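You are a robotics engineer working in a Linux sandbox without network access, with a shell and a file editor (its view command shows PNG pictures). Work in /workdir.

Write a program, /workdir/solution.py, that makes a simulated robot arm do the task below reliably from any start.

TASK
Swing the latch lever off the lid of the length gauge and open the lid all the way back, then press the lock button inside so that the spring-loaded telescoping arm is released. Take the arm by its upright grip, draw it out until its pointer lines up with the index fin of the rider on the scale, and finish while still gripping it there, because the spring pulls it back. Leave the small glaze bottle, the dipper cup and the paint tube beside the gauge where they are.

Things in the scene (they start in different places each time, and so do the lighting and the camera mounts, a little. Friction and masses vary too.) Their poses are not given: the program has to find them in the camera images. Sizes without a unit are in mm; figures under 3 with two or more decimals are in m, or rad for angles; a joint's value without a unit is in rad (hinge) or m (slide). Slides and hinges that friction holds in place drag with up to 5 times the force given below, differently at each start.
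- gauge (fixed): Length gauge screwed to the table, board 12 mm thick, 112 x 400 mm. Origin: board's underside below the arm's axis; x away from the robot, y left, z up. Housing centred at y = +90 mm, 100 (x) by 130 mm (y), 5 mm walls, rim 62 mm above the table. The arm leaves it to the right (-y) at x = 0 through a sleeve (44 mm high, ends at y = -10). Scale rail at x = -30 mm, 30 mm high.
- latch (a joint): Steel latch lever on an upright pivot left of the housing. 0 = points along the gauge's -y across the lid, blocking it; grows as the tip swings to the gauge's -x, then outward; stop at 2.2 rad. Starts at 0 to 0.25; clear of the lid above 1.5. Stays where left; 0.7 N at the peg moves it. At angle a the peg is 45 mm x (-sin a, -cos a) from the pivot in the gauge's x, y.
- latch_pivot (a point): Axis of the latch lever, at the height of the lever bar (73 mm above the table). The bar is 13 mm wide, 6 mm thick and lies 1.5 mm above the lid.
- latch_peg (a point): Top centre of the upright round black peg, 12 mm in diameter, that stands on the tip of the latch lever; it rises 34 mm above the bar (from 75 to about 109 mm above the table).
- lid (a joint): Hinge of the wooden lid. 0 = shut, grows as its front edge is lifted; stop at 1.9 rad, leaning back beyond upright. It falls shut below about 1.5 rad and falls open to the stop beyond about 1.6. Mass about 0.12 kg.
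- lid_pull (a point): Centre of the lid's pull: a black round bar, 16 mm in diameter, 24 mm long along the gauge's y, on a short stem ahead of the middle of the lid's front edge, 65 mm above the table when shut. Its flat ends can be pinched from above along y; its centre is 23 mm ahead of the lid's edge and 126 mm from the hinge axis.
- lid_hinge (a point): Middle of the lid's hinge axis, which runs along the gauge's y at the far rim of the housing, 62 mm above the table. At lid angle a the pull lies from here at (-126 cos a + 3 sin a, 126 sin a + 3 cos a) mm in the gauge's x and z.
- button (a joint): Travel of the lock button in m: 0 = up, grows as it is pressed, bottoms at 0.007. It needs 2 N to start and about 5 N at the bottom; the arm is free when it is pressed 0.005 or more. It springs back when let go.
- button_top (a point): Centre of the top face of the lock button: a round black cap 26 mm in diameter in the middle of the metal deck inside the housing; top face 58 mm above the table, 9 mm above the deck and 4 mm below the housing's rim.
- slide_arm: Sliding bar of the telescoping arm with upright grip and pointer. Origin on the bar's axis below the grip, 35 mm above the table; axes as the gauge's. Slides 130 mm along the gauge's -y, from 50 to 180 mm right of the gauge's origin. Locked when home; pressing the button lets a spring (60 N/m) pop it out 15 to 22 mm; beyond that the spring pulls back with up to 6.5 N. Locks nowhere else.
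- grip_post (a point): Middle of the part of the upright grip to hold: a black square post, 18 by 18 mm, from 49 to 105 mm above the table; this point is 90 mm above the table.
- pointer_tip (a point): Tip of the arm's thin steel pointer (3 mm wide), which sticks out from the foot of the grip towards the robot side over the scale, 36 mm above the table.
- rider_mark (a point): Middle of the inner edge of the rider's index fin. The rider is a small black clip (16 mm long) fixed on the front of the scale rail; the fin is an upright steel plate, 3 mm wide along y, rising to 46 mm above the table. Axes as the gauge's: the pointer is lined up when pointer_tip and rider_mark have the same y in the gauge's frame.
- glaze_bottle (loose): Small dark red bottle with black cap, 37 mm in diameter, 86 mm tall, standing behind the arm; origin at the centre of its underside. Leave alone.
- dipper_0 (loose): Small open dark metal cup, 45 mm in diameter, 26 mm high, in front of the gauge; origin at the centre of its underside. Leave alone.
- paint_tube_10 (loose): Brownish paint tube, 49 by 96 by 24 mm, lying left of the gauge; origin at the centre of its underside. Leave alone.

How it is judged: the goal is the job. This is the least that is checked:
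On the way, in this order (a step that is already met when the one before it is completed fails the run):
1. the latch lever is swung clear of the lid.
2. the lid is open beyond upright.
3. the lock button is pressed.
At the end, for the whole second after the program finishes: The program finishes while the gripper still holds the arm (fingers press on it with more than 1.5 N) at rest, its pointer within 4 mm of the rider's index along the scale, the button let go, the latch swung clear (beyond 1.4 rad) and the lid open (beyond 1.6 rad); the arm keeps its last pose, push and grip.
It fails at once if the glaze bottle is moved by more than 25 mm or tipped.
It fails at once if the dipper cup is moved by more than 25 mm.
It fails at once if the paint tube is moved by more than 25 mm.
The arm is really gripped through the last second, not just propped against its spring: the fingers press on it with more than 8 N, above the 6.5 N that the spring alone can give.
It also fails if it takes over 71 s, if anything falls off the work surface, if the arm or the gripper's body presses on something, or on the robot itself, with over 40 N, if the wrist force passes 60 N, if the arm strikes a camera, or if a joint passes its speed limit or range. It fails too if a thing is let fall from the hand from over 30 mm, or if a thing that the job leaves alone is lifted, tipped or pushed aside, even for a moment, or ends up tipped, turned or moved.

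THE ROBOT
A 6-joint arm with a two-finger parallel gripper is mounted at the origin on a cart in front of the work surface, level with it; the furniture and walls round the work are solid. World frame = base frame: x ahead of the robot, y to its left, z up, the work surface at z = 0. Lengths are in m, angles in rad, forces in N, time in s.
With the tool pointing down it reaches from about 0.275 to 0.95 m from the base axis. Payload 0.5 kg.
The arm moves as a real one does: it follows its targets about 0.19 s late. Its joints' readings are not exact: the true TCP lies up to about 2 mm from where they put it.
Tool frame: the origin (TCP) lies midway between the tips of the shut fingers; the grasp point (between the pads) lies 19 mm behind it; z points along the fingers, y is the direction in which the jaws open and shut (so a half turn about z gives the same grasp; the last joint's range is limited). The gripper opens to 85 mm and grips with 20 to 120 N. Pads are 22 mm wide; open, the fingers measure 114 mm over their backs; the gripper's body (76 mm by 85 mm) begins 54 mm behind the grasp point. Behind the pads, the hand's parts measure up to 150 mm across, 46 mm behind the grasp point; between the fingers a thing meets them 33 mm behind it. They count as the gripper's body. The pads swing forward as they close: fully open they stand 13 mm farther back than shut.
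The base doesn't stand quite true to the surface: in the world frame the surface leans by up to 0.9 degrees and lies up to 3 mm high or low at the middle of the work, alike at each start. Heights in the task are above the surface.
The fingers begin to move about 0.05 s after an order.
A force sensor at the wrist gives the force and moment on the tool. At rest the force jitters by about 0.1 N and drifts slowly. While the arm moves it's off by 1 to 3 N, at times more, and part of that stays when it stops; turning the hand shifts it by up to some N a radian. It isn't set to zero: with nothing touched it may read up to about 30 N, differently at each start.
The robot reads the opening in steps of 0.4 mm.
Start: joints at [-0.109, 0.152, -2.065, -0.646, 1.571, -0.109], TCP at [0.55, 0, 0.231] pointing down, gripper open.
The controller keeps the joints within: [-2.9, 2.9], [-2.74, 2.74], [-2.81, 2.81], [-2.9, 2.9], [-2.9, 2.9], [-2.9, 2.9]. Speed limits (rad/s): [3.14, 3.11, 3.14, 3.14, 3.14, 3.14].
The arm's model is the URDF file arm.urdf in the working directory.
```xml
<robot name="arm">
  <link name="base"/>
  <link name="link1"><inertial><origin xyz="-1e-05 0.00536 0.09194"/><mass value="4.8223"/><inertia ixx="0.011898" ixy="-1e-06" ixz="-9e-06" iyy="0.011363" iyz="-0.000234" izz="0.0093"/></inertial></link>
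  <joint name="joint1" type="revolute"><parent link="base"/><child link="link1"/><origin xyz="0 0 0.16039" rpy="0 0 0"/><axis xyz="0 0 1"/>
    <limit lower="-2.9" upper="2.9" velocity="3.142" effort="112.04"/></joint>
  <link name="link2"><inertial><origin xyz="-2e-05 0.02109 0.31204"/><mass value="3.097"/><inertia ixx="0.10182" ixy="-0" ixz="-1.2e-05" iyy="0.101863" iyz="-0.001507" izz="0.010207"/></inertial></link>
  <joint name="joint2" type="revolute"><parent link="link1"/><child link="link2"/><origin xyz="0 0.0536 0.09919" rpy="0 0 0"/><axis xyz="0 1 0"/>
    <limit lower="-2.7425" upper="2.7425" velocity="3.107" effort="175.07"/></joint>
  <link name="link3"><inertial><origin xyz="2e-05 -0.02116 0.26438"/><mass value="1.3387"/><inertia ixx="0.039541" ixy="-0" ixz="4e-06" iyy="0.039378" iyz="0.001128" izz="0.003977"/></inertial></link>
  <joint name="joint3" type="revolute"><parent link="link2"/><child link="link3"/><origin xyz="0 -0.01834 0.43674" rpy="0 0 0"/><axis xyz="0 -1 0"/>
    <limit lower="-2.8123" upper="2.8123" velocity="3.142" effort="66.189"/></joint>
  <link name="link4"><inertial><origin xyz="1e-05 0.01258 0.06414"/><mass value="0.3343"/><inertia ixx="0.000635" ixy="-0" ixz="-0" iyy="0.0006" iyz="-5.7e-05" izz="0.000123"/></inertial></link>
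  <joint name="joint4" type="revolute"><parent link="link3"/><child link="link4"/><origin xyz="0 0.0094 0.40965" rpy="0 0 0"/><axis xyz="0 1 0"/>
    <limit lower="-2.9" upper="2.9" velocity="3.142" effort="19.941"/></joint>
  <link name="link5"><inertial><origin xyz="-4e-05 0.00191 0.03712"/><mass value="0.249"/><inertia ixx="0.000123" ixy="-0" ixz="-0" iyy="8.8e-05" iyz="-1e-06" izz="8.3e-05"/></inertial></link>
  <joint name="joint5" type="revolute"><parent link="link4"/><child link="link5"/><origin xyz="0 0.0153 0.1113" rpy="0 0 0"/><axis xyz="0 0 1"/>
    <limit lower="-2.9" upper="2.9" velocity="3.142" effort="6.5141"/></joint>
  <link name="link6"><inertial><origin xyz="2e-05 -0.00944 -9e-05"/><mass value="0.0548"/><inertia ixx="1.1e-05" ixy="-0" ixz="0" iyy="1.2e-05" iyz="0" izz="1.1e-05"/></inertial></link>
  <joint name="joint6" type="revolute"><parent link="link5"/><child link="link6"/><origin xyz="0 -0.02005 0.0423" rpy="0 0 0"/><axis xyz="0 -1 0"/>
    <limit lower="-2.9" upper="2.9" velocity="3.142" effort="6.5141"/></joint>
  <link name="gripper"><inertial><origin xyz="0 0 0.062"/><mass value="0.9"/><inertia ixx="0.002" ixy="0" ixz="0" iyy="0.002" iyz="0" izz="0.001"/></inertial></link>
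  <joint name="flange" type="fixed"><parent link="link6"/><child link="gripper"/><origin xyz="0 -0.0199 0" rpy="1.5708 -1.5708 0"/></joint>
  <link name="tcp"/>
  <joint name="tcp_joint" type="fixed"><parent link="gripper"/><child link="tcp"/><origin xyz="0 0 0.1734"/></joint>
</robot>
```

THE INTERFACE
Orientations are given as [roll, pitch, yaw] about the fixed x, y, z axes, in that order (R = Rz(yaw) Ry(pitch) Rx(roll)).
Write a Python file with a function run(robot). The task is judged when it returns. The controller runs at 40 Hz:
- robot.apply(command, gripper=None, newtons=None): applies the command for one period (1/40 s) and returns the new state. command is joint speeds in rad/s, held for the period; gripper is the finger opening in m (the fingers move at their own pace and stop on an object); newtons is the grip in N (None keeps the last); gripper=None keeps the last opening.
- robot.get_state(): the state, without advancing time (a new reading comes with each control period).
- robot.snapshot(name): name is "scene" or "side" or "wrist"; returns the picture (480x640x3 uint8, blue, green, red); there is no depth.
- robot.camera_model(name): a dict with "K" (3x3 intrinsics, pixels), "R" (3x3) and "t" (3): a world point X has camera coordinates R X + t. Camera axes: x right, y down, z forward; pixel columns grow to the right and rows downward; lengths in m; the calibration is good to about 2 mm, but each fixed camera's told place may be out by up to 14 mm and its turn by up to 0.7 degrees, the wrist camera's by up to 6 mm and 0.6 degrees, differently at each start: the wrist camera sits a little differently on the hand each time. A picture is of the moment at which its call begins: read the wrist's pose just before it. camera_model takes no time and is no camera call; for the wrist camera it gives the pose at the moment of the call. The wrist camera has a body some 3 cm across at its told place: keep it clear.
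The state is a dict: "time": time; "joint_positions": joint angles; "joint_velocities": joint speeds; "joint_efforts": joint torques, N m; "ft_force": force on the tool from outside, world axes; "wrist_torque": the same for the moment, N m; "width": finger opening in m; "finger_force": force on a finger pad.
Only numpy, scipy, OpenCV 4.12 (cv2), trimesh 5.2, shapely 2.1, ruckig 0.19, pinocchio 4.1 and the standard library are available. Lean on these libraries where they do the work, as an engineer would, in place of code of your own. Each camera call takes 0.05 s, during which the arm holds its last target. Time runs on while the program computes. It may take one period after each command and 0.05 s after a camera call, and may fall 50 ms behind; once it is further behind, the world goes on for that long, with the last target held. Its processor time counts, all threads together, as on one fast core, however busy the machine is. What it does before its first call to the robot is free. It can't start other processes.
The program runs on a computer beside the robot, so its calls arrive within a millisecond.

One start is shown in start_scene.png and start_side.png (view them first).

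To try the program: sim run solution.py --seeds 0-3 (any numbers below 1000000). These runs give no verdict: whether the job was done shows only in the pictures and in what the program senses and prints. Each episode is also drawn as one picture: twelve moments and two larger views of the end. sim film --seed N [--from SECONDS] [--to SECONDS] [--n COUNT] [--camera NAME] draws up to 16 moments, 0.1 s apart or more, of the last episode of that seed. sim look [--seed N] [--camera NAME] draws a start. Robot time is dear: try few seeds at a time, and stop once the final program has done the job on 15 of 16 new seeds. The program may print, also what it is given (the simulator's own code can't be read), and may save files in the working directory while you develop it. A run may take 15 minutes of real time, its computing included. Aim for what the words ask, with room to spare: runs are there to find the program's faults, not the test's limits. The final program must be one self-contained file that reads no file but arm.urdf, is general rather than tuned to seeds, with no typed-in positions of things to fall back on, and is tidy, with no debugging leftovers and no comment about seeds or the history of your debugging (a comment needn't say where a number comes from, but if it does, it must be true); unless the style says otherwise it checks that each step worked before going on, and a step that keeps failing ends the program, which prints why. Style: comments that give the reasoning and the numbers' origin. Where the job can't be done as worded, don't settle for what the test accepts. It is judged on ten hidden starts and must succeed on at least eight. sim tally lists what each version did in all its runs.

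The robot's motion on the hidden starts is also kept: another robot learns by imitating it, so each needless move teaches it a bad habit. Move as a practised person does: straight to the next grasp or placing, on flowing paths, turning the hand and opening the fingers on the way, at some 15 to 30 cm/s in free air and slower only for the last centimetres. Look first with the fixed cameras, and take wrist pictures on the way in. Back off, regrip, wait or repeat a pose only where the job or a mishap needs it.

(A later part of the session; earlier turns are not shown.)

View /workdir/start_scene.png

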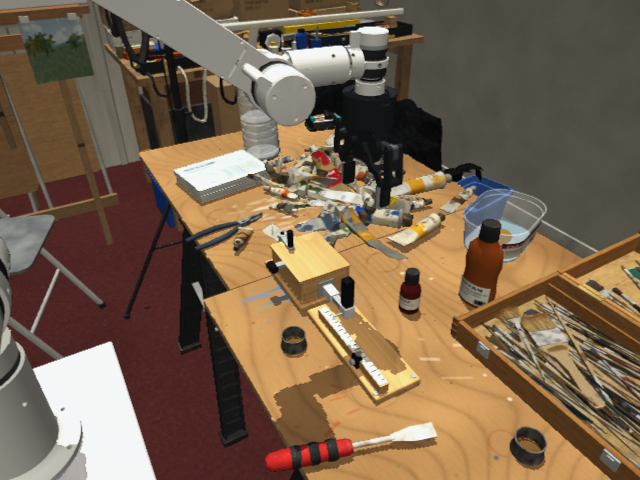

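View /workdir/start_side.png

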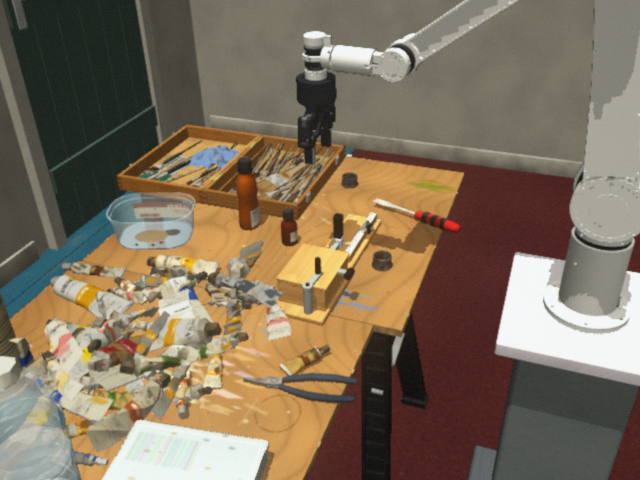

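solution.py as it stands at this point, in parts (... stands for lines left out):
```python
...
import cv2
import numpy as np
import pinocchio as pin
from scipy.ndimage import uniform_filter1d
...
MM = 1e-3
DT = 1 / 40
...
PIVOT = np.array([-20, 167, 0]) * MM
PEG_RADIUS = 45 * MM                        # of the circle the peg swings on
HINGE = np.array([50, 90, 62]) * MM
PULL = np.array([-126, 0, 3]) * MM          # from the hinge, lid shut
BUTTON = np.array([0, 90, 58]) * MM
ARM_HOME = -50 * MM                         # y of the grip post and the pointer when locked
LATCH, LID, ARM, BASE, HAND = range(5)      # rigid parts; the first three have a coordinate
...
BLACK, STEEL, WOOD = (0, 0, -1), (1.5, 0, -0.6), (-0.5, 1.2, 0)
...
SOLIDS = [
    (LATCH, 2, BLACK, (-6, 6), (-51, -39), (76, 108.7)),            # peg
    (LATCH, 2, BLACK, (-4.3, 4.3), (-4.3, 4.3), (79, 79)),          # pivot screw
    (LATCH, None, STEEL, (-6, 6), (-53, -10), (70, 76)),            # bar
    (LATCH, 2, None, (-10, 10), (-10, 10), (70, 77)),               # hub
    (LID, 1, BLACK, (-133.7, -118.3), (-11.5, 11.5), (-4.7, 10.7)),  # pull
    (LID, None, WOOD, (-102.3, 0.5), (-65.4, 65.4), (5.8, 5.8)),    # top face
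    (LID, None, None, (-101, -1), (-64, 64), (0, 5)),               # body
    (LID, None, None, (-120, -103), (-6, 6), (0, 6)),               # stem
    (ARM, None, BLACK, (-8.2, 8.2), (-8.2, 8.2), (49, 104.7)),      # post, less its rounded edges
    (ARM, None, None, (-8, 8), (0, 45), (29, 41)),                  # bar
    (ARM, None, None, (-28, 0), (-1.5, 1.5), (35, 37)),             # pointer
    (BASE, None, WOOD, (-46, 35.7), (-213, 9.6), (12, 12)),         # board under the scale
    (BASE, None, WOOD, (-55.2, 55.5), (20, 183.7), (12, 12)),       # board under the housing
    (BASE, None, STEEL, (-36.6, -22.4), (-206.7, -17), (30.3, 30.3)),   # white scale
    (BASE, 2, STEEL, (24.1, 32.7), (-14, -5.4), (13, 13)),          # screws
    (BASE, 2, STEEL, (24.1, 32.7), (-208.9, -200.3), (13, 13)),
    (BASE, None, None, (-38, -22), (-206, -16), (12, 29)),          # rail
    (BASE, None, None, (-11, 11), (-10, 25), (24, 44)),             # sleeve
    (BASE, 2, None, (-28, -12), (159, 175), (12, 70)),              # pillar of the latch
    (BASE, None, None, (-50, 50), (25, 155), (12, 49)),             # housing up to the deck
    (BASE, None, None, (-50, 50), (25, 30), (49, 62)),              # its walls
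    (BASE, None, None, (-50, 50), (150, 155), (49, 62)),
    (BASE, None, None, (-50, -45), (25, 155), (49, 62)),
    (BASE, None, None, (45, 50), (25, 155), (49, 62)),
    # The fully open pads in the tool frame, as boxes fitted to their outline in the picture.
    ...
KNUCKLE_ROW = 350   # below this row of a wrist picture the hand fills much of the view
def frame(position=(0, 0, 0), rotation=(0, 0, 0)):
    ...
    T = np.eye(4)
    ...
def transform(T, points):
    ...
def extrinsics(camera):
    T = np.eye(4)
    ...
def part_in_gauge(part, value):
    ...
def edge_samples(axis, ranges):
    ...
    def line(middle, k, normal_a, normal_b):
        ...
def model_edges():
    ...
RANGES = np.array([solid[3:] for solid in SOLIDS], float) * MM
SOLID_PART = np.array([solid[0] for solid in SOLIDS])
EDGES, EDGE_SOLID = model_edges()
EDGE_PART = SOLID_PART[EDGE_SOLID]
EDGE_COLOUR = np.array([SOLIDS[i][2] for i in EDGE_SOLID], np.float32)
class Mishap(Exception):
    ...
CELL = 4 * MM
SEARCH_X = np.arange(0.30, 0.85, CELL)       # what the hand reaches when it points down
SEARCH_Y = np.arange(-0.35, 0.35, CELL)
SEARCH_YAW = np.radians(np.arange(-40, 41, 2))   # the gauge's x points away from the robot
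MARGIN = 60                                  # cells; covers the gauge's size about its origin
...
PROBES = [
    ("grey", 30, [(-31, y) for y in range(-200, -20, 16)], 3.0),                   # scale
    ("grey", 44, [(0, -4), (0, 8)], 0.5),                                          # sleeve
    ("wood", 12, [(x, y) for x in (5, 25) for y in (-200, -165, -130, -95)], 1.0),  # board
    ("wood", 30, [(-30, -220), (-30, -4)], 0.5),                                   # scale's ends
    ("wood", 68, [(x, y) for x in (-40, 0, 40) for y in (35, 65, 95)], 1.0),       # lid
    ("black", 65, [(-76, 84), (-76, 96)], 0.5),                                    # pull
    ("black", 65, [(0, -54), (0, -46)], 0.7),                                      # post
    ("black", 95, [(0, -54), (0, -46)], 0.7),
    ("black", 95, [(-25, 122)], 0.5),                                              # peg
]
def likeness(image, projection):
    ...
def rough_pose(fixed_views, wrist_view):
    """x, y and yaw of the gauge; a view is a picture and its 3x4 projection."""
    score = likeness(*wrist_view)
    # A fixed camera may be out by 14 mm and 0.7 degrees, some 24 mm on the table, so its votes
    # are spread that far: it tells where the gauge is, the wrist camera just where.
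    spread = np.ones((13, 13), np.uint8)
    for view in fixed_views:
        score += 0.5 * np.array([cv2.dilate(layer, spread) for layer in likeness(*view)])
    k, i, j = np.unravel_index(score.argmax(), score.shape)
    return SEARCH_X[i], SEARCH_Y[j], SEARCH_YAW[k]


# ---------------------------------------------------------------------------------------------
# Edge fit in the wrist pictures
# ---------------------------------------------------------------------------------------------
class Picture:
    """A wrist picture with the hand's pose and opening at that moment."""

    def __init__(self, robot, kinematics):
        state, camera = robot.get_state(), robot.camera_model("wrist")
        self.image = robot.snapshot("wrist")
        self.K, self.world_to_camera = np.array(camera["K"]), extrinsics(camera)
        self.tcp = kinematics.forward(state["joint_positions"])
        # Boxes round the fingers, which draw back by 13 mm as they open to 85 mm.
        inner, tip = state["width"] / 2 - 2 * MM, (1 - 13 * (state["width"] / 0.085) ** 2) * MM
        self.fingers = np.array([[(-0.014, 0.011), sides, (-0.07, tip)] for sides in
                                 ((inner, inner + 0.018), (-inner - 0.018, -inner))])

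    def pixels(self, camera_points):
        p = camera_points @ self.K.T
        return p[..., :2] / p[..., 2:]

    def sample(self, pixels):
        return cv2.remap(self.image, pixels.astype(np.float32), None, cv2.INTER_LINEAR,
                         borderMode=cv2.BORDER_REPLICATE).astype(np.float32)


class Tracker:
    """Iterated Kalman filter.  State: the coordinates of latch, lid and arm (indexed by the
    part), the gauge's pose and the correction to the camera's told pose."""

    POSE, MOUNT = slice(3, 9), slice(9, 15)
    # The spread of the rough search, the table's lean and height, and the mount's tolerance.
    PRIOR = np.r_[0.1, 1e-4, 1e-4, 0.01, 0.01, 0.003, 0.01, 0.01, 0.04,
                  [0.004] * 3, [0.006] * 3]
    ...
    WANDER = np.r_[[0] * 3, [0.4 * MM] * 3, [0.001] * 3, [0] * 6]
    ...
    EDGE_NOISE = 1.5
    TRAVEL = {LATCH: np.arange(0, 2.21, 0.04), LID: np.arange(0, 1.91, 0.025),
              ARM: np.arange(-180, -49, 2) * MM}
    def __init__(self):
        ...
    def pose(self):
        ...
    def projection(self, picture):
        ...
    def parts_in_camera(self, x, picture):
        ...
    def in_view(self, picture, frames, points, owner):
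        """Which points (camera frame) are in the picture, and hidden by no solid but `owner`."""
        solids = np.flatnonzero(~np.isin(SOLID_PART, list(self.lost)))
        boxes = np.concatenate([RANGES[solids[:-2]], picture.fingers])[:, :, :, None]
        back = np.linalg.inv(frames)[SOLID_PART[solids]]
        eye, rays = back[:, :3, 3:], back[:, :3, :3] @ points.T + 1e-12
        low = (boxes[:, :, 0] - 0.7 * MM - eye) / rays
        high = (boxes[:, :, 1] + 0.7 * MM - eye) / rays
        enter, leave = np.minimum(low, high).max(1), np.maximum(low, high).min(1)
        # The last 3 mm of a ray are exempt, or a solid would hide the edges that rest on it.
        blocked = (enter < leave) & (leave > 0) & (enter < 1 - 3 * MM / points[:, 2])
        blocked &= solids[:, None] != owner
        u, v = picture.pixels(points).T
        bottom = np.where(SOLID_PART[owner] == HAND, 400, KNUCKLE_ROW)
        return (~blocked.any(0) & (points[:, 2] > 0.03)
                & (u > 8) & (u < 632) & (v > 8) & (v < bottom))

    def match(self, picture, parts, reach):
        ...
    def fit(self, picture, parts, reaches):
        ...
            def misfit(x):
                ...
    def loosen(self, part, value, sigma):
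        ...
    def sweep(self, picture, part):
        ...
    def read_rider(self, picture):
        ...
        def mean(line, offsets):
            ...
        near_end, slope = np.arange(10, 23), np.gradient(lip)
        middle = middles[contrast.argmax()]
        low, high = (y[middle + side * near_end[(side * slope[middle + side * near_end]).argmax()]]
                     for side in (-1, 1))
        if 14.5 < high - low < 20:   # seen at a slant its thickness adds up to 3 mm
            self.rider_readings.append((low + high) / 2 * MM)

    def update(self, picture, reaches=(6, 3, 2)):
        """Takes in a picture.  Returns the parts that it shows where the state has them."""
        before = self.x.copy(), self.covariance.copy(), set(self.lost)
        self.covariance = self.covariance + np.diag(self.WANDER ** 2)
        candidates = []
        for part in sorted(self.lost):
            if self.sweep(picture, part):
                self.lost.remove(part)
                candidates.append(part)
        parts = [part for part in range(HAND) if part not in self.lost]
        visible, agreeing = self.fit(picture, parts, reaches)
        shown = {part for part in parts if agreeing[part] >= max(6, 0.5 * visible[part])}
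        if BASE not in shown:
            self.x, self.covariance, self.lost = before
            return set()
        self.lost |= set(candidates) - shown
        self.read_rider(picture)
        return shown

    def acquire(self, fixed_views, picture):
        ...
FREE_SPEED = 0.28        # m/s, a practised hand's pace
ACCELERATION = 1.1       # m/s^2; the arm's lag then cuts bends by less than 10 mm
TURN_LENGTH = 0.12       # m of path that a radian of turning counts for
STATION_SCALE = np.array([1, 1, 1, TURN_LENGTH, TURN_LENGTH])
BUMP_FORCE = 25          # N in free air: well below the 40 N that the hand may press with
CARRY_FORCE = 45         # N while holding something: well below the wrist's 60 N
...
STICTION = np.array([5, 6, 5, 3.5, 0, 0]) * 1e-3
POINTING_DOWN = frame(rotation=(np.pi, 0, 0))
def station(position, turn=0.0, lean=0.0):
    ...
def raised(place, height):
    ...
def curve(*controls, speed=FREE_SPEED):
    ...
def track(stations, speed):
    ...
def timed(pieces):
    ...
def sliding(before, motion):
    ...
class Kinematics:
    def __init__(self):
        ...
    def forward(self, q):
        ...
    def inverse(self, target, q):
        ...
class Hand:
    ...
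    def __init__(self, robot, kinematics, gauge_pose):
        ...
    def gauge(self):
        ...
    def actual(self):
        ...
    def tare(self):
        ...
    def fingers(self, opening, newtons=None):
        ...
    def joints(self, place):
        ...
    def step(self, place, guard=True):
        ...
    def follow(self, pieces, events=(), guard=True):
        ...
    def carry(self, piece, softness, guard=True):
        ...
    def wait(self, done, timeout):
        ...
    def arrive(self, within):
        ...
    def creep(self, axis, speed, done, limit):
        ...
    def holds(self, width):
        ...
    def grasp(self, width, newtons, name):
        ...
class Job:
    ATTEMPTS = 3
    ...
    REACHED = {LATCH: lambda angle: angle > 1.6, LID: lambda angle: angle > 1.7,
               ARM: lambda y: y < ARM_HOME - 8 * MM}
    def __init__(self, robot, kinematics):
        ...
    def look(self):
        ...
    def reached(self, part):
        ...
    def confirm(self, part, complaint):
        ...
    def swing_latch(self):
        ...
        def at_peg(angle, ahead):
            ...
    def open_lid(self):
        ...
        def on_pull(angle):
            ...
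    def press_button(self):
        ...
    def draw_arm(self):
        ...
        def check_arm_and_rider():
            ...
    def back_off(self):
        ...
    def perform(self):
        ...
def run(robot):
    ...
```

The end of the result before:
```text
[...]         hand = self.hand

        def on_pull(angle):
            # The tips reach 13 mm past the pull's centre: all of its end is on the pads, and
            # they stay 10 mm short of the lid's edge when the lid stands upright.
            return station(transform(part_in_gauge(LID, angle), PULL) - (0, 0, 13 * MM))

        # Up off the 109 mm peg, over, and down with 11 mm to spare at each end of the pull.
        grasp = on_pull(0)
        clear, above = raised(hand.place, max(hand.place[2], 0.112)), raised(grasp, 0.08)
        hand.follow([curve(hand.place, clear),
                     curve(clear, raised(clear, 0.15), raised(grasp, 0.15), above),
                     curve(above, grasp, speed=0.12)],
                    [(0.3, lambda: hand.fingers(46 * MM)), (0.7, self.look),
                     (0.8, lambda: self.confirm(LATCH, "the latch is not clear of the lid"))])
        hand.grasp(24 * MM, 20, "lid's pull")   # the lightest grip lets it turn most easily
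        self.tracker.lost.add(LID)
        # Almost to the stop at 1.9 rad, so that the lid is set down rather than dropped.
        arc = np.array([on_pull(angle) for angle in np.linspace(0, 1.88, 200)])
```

```bash
cd /workdir; python3 - <<'E'
s=open('solution.py').read()
def R(a,b,n=1):
    global s
    assert s.count(a)>=1,a
    s=s.replace(a,b)
R("def update(self, picture, reaches=(6, 3, 2)):","def update(self, picture):");R("self.fit(picture, parts, reaches)\n","self.fit(picture, parts, (6, 3, 2))\n")
R("        boxes = np.concatenate([RANGES","        # The last two solids, the open pads, make way for the fingers as they are now.\n        boxes = np.concatenate([RANGES")
R("    # The spread of the rough search, the table's lean and height, and the mount's tolerance.\n","    # Standard deviations: the latch's start (lid and arm start at their stops), the rough\n    # search with the table's height and lean, and the mount's tolerance.\n")
open('solution.py','w').write(s)
E
sim run solution.py --seeds 1000-1007
```

```text
seed 1000: ran (12.62 s, 0.07 s of it while the program computed)
  peaks (forces smoothed over 0.04 s; joint_speed as a share of its limit): {'wrist_N': 21.02, 'joint_speed': 0.42}
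  printed:
    Done: pointer 0.3 mm from the index, by the wrist picture.
seed 1001: ran (12.55 s, 0.05 s of it while the program computed)
  peaks (forces smoothed over 0.04 s; joint_speed as a share of its limit): {'wrist_N': 24.16, 'joint_speed': 0.5}
  printed:
    Done: pointer 0.1 mm from the index, by the joint readings.
seed 1002: ran (12.4 s, 0.05 s of it while the program computed)
  peaks (forces smoothed over 0.04 s; joint_speed as a share of its limit): {'wrist_N': 19.57, 'joint_speed': 0.42}
  printed:
    Done: pointer 0.5 mm from the index, by the wrist picture.
seed 1003: ran (12.22 s, 0.07 s of it while the program computed)
  peaks (forces smoothed over 0.04 s; joint_speed as a share of its limit): {'wrist_N': 19.59, 'joint_speed': 0.42}
  printed:
    Done: pointer 0.6 mm from the index, by the wrist picture.
seed 1004: ran (12.61 s, 0.06 s of it while the program computed)
  peaks (forces smoothed over 0.04 s; joint_speed as a share of its limit): {'wrist_N': 18.81, 'joint_speed': 0.42}
  printed:
    Done: pointer 0.0 mm from the index, by the wrist picture.
seed 1005: ran (12.45 s, 0.07 s of it while the program computed)
  peaks (forces smoothed over 0.04 s; joint_speed as a share of its limit): {'wrist_N': 20.08, 'joint_speed': 0.42}
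  printed:
    Done: pointer 0.2 mm from the index, by the wrist picture.
seed 1006: ran (12.72 s, 0.05 s of it while the program computed)
  peaks (forces smoothed over 0.04 s; joint_speed as a share of its limit): {'wrist_N': 24.23, 'joint_speed': 0.42}
  printed:
    Done: pointer 0.1 mm from the index, by the wrist picture.
seed 1007: ran (12.41 s, 0.06 s of it while the program computed)
  peaks (forces smoothed over 0.04 s; joint_speed as a share of its limit): {'wrist_N': 21.47, 'joint_speed': 0.42}
  printed:
    Done: pointer 0.2 mm from the index, by the wrist picture.
seed 1000 drawn, picture: /workdir/pics/film_29_1000.png
seed 1001 drawn, picture: /workdir/pics/film_29_1001.png
seed 1002 drawn, picture: /workdir/pics/film_29_1002.png
seed 1003 drawn, picture: /workdir/pics/film_29_1003.png
seed 1004 drawn, picture: /workdir/pics/film_29_1004.png
seed 1005 drawn, picture: /workdir/pics/film_29_1005.png
seed 1006 drawn, picture: /workdir/pics/film_29_1006.png
seed 1007 drawn, picture: /workdir/pics/film_29_1007.png
8 run
```

```bash
cd /workdir; sim film --seed 1006 --from 1.2 --to 11.3 --n 16 --camera scene; cat > ends.py <<'E'
import cv2,glob,sys,numpy as np
ims=[cv2.imread(glob.glob(f'pics/film_{sys.argv[1]}_{s}.png')[0]) for s in range(int(sys.argv[2]),int(sys.argv[2])+8)]
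c=[cv2.resize(i[800:1030,800:1040],None,fx=2.2,fy=2.2,interpolation=cv2.INTER_CUBIC) for i in ims]
cv2.imwrite('pics/z.png',np.vstack([np.hstack(c[:4]),np.hstack(c[4:])]))
E
python3 ends.py 29 1000
```

View /workdir/pics/z.png

View /workdir/pics/film_29_1001.png

```text
picture: /workdir/pics/part_0_1006.png
```

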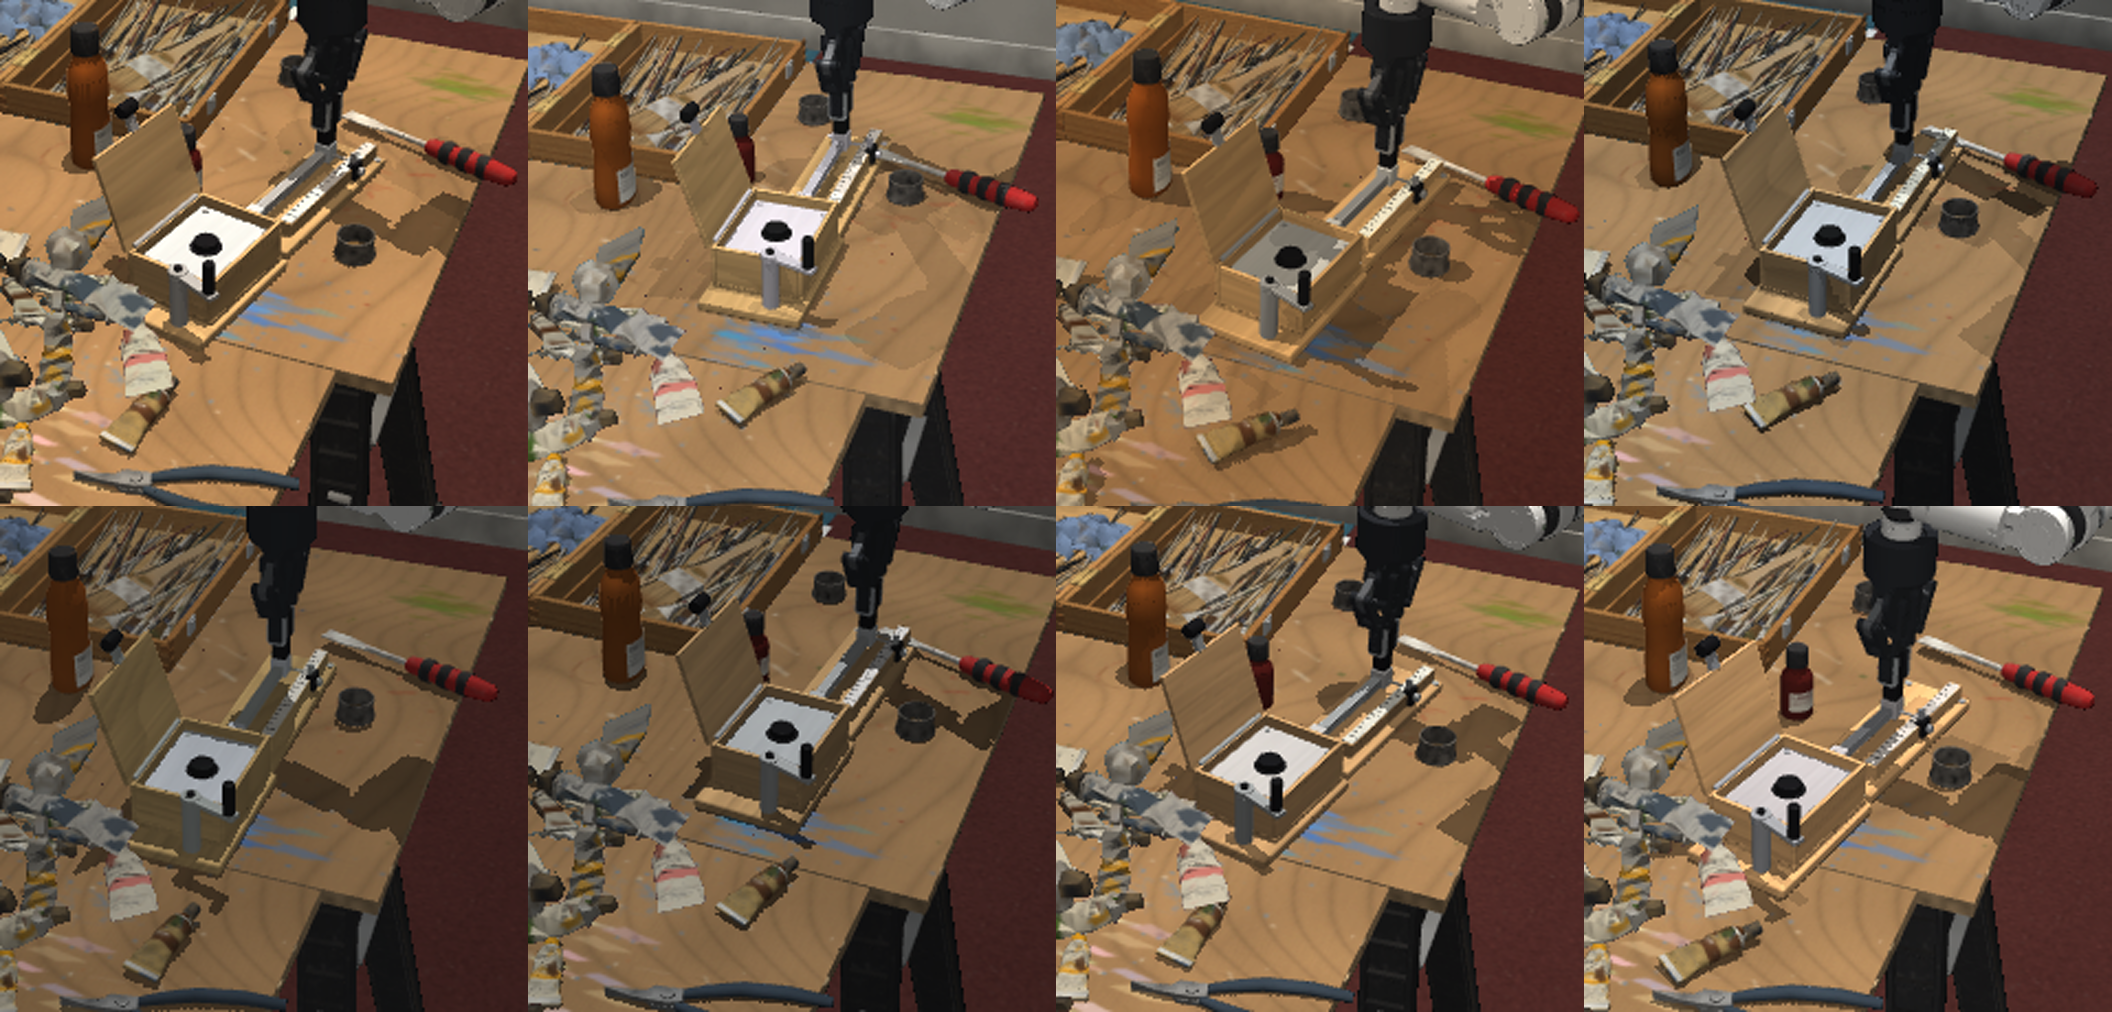

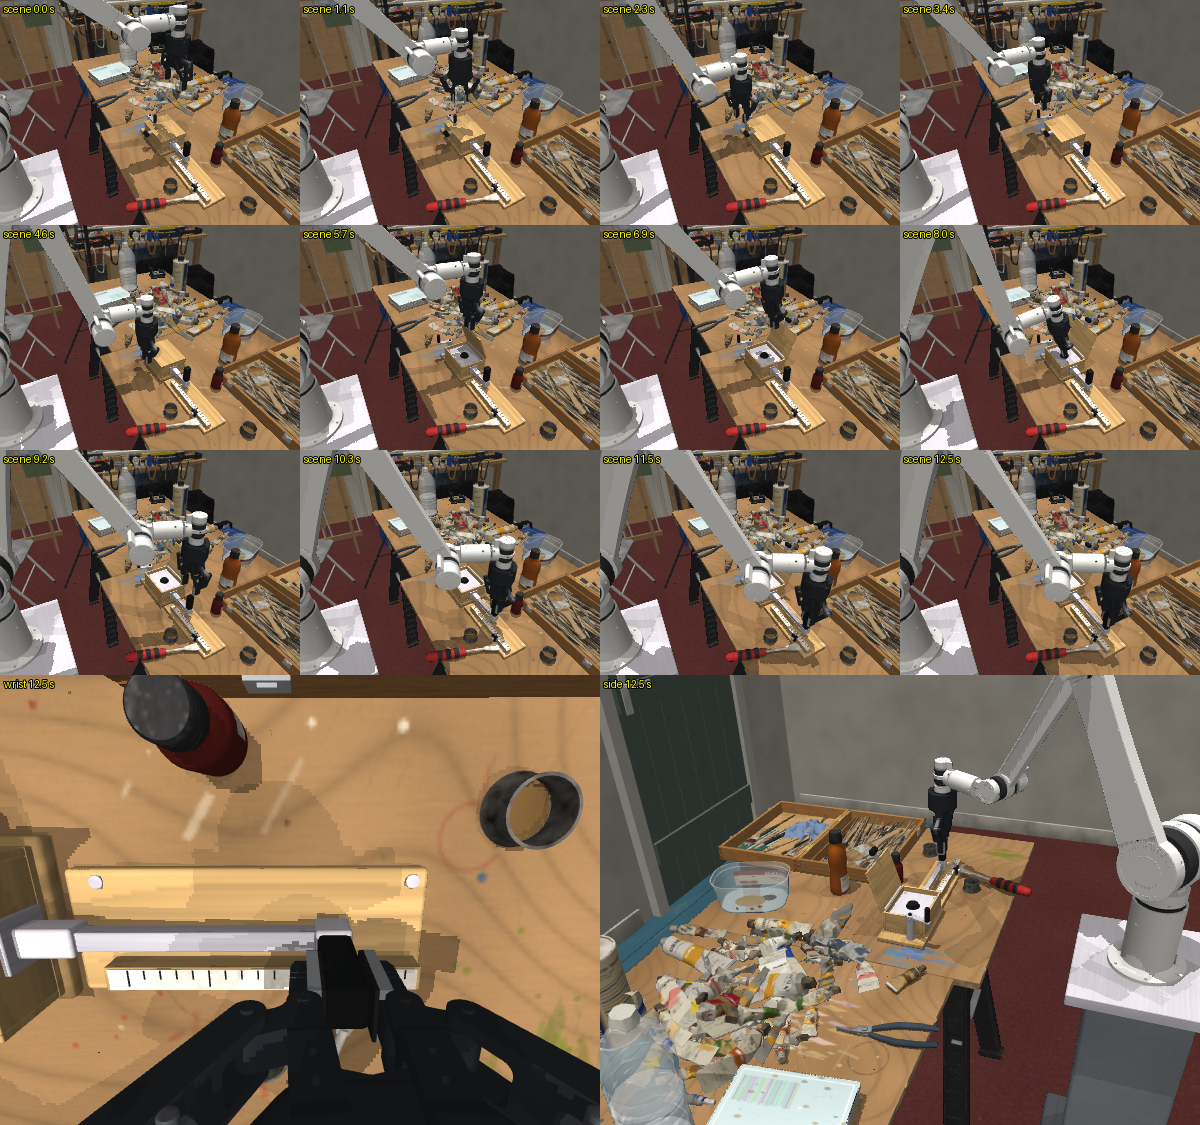

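```bash
cd /workdir; sim run solution.py --seeds 2000-2007 | tee out.txt | grep -v drawn; python3 ends.py $(grep -o 'film_[0-9]*' out.txt | head -1 | cut -d_ -f2) 2000; sim tally | tail -30
```

View /workdir/pics/z.png

```text
seed 2000: ran (12.61 s, 0.08 s of it while the program computed)
  peaks (forces smoothed over 0.04 s; joint_speed as a share of its limit): {'wrist_N': 19.46, 'joint_speed': 0.42}
  printed:
    Done: pointer 0.1 mm from the index, by the wrist picture.
seed 2001: ran (12.48 s, 0.06 s of it while the program computed)
  peaks (forces smoothed over 0.04 s; joint_speed as a share of its limit): {'wrist_N': 24.0, 'joint_speed': 0.45}
  printed:
    Done: pointer 0.7 mm from the index, by the wrist picture.
seed 2002: ran (12.49 s, 0.07 s of it while the program computed)
  peaks (forces smoothed over 0.04 s; joint_speed as a share of its limit): {'wrist_N': 18.94, 'joint_speed': 0.42}
  printed:
    Done: pointer 0.1 mm from the index, by the wrist picture.
seed 2003: ran (12.43 s, 0.08 s of it while the program computed)
  peaks (forces smoothed over 0.04 s; joint_speed as a share of its limit): {'wrist_N': 20.35, 'joint_speed': 0.42}
  printed:
    Done: pointer 0.2 mm from the index, by the wrist picture.
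seed 2004: ran (12.48 s, 0.06 s of it while the program computed)
  peaks (forces smoothed over 0.04 s; joint_speed as a share of its limit): {'wrist_N': 20.04, 'joint_speed': 0.42}
  printed:
    Done: pointer 0.2 mm from the index, by the wrist picture.
seed 2005: ran (12.42 s, 0.07 s of it while the program computed)
  peaks (forces smoothed over 0.04 s; joint_speed as a share of its limit): {'wrist_N': 19.32, 'joint_speed': 0.42}
  printed:
    Done: pointer 0.4 mm from the index, by the wrist picture.
seed 2006: ran (12.4 s, 0.05 s of it while the program computed)
  peaks (forces smoothed over 0.04 s; joint_speed as a share of its limit): {'wrist_N': 19.26, 'joint_speed': 0.42}
  printed:
    Done: pointer 0.3 mm from the index, by the wrist picture.
seed 2007: ran (12.4 s, 0.07 s of it while the program computed)
  peaks (forces smoothed over 0.04 s; joint_speed as a share of its limit): {'wrist_N': 19.22, 'joint_speed': 0.42}
  printed:
    Done: pointer 0.1 mm from the index, by the wrist picture.
8 run
version 1, grab.py: 8 runs, on seeds 0-7; peak wrist force 0 N, highest fall 0 mm, largest shift of a thing to be left alone 3 mm
version 2, survey.py: 1 runs, on seeds 1; peak wrist force 1 N, highest fall 0 mm, largest shift of a thing to be left alone 3 mm
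version 3, dev.py: 1 runs, on seeds 1; peak wrist force 36 N, highest fall 0 mm, largest shift of a thing to be left alone 3 mm
version 4, dev.py: 1 runs, on seeds 1; peak wrist force 21 N, highest fall 0 mm, largest shift of a thing to be left alone 3 mm
version 5, dev.py: 4 runs, on seeds 3-6; peak wrist force 30 N, highest fall 0 mm, largest shift of a thing to be left alone 3 mm
version 6, fault.py: 1 runs, on seeds 2; peak wrist force 24 N, highest fall 0 mm, largest shift of a thing to be left alone 3 mm
version 7, dev.py: 3 runs, on seeds 0,5,7; peak wrist force 36 N, highest fall 0 mm, largest shift of a thing to be left alone 3 mm
version 8, dev.py: 2 runs, on seeds 0,7; peak wrist force 22 N, highest fall 0 mm, largest shift of a thing to be left alone 3 mm
version 9, solution.py as it stands: 16 runs, on seeds 1000-1007,2000-2007; peak wrist force 24 N, highest fall 0 mm, largest shift of a thing to be left alone 3 mm
```

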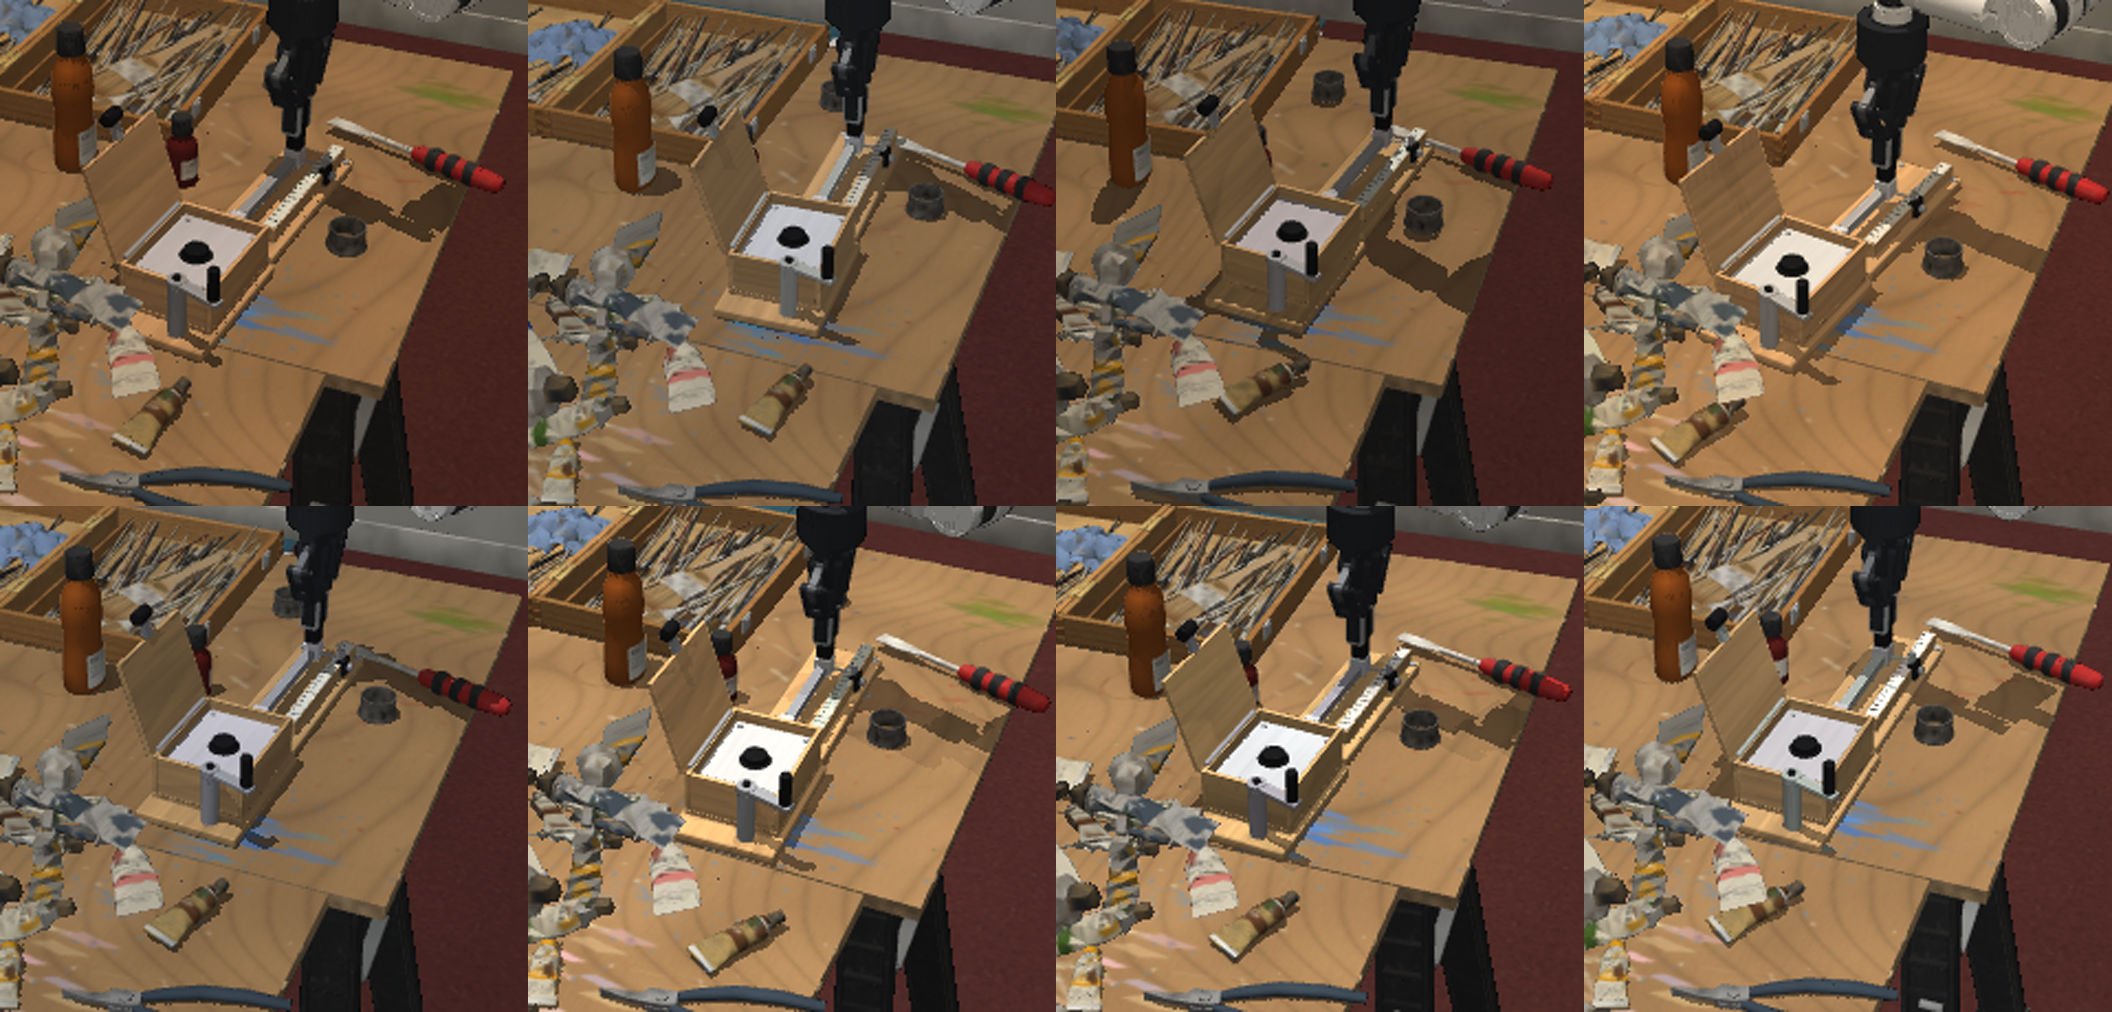

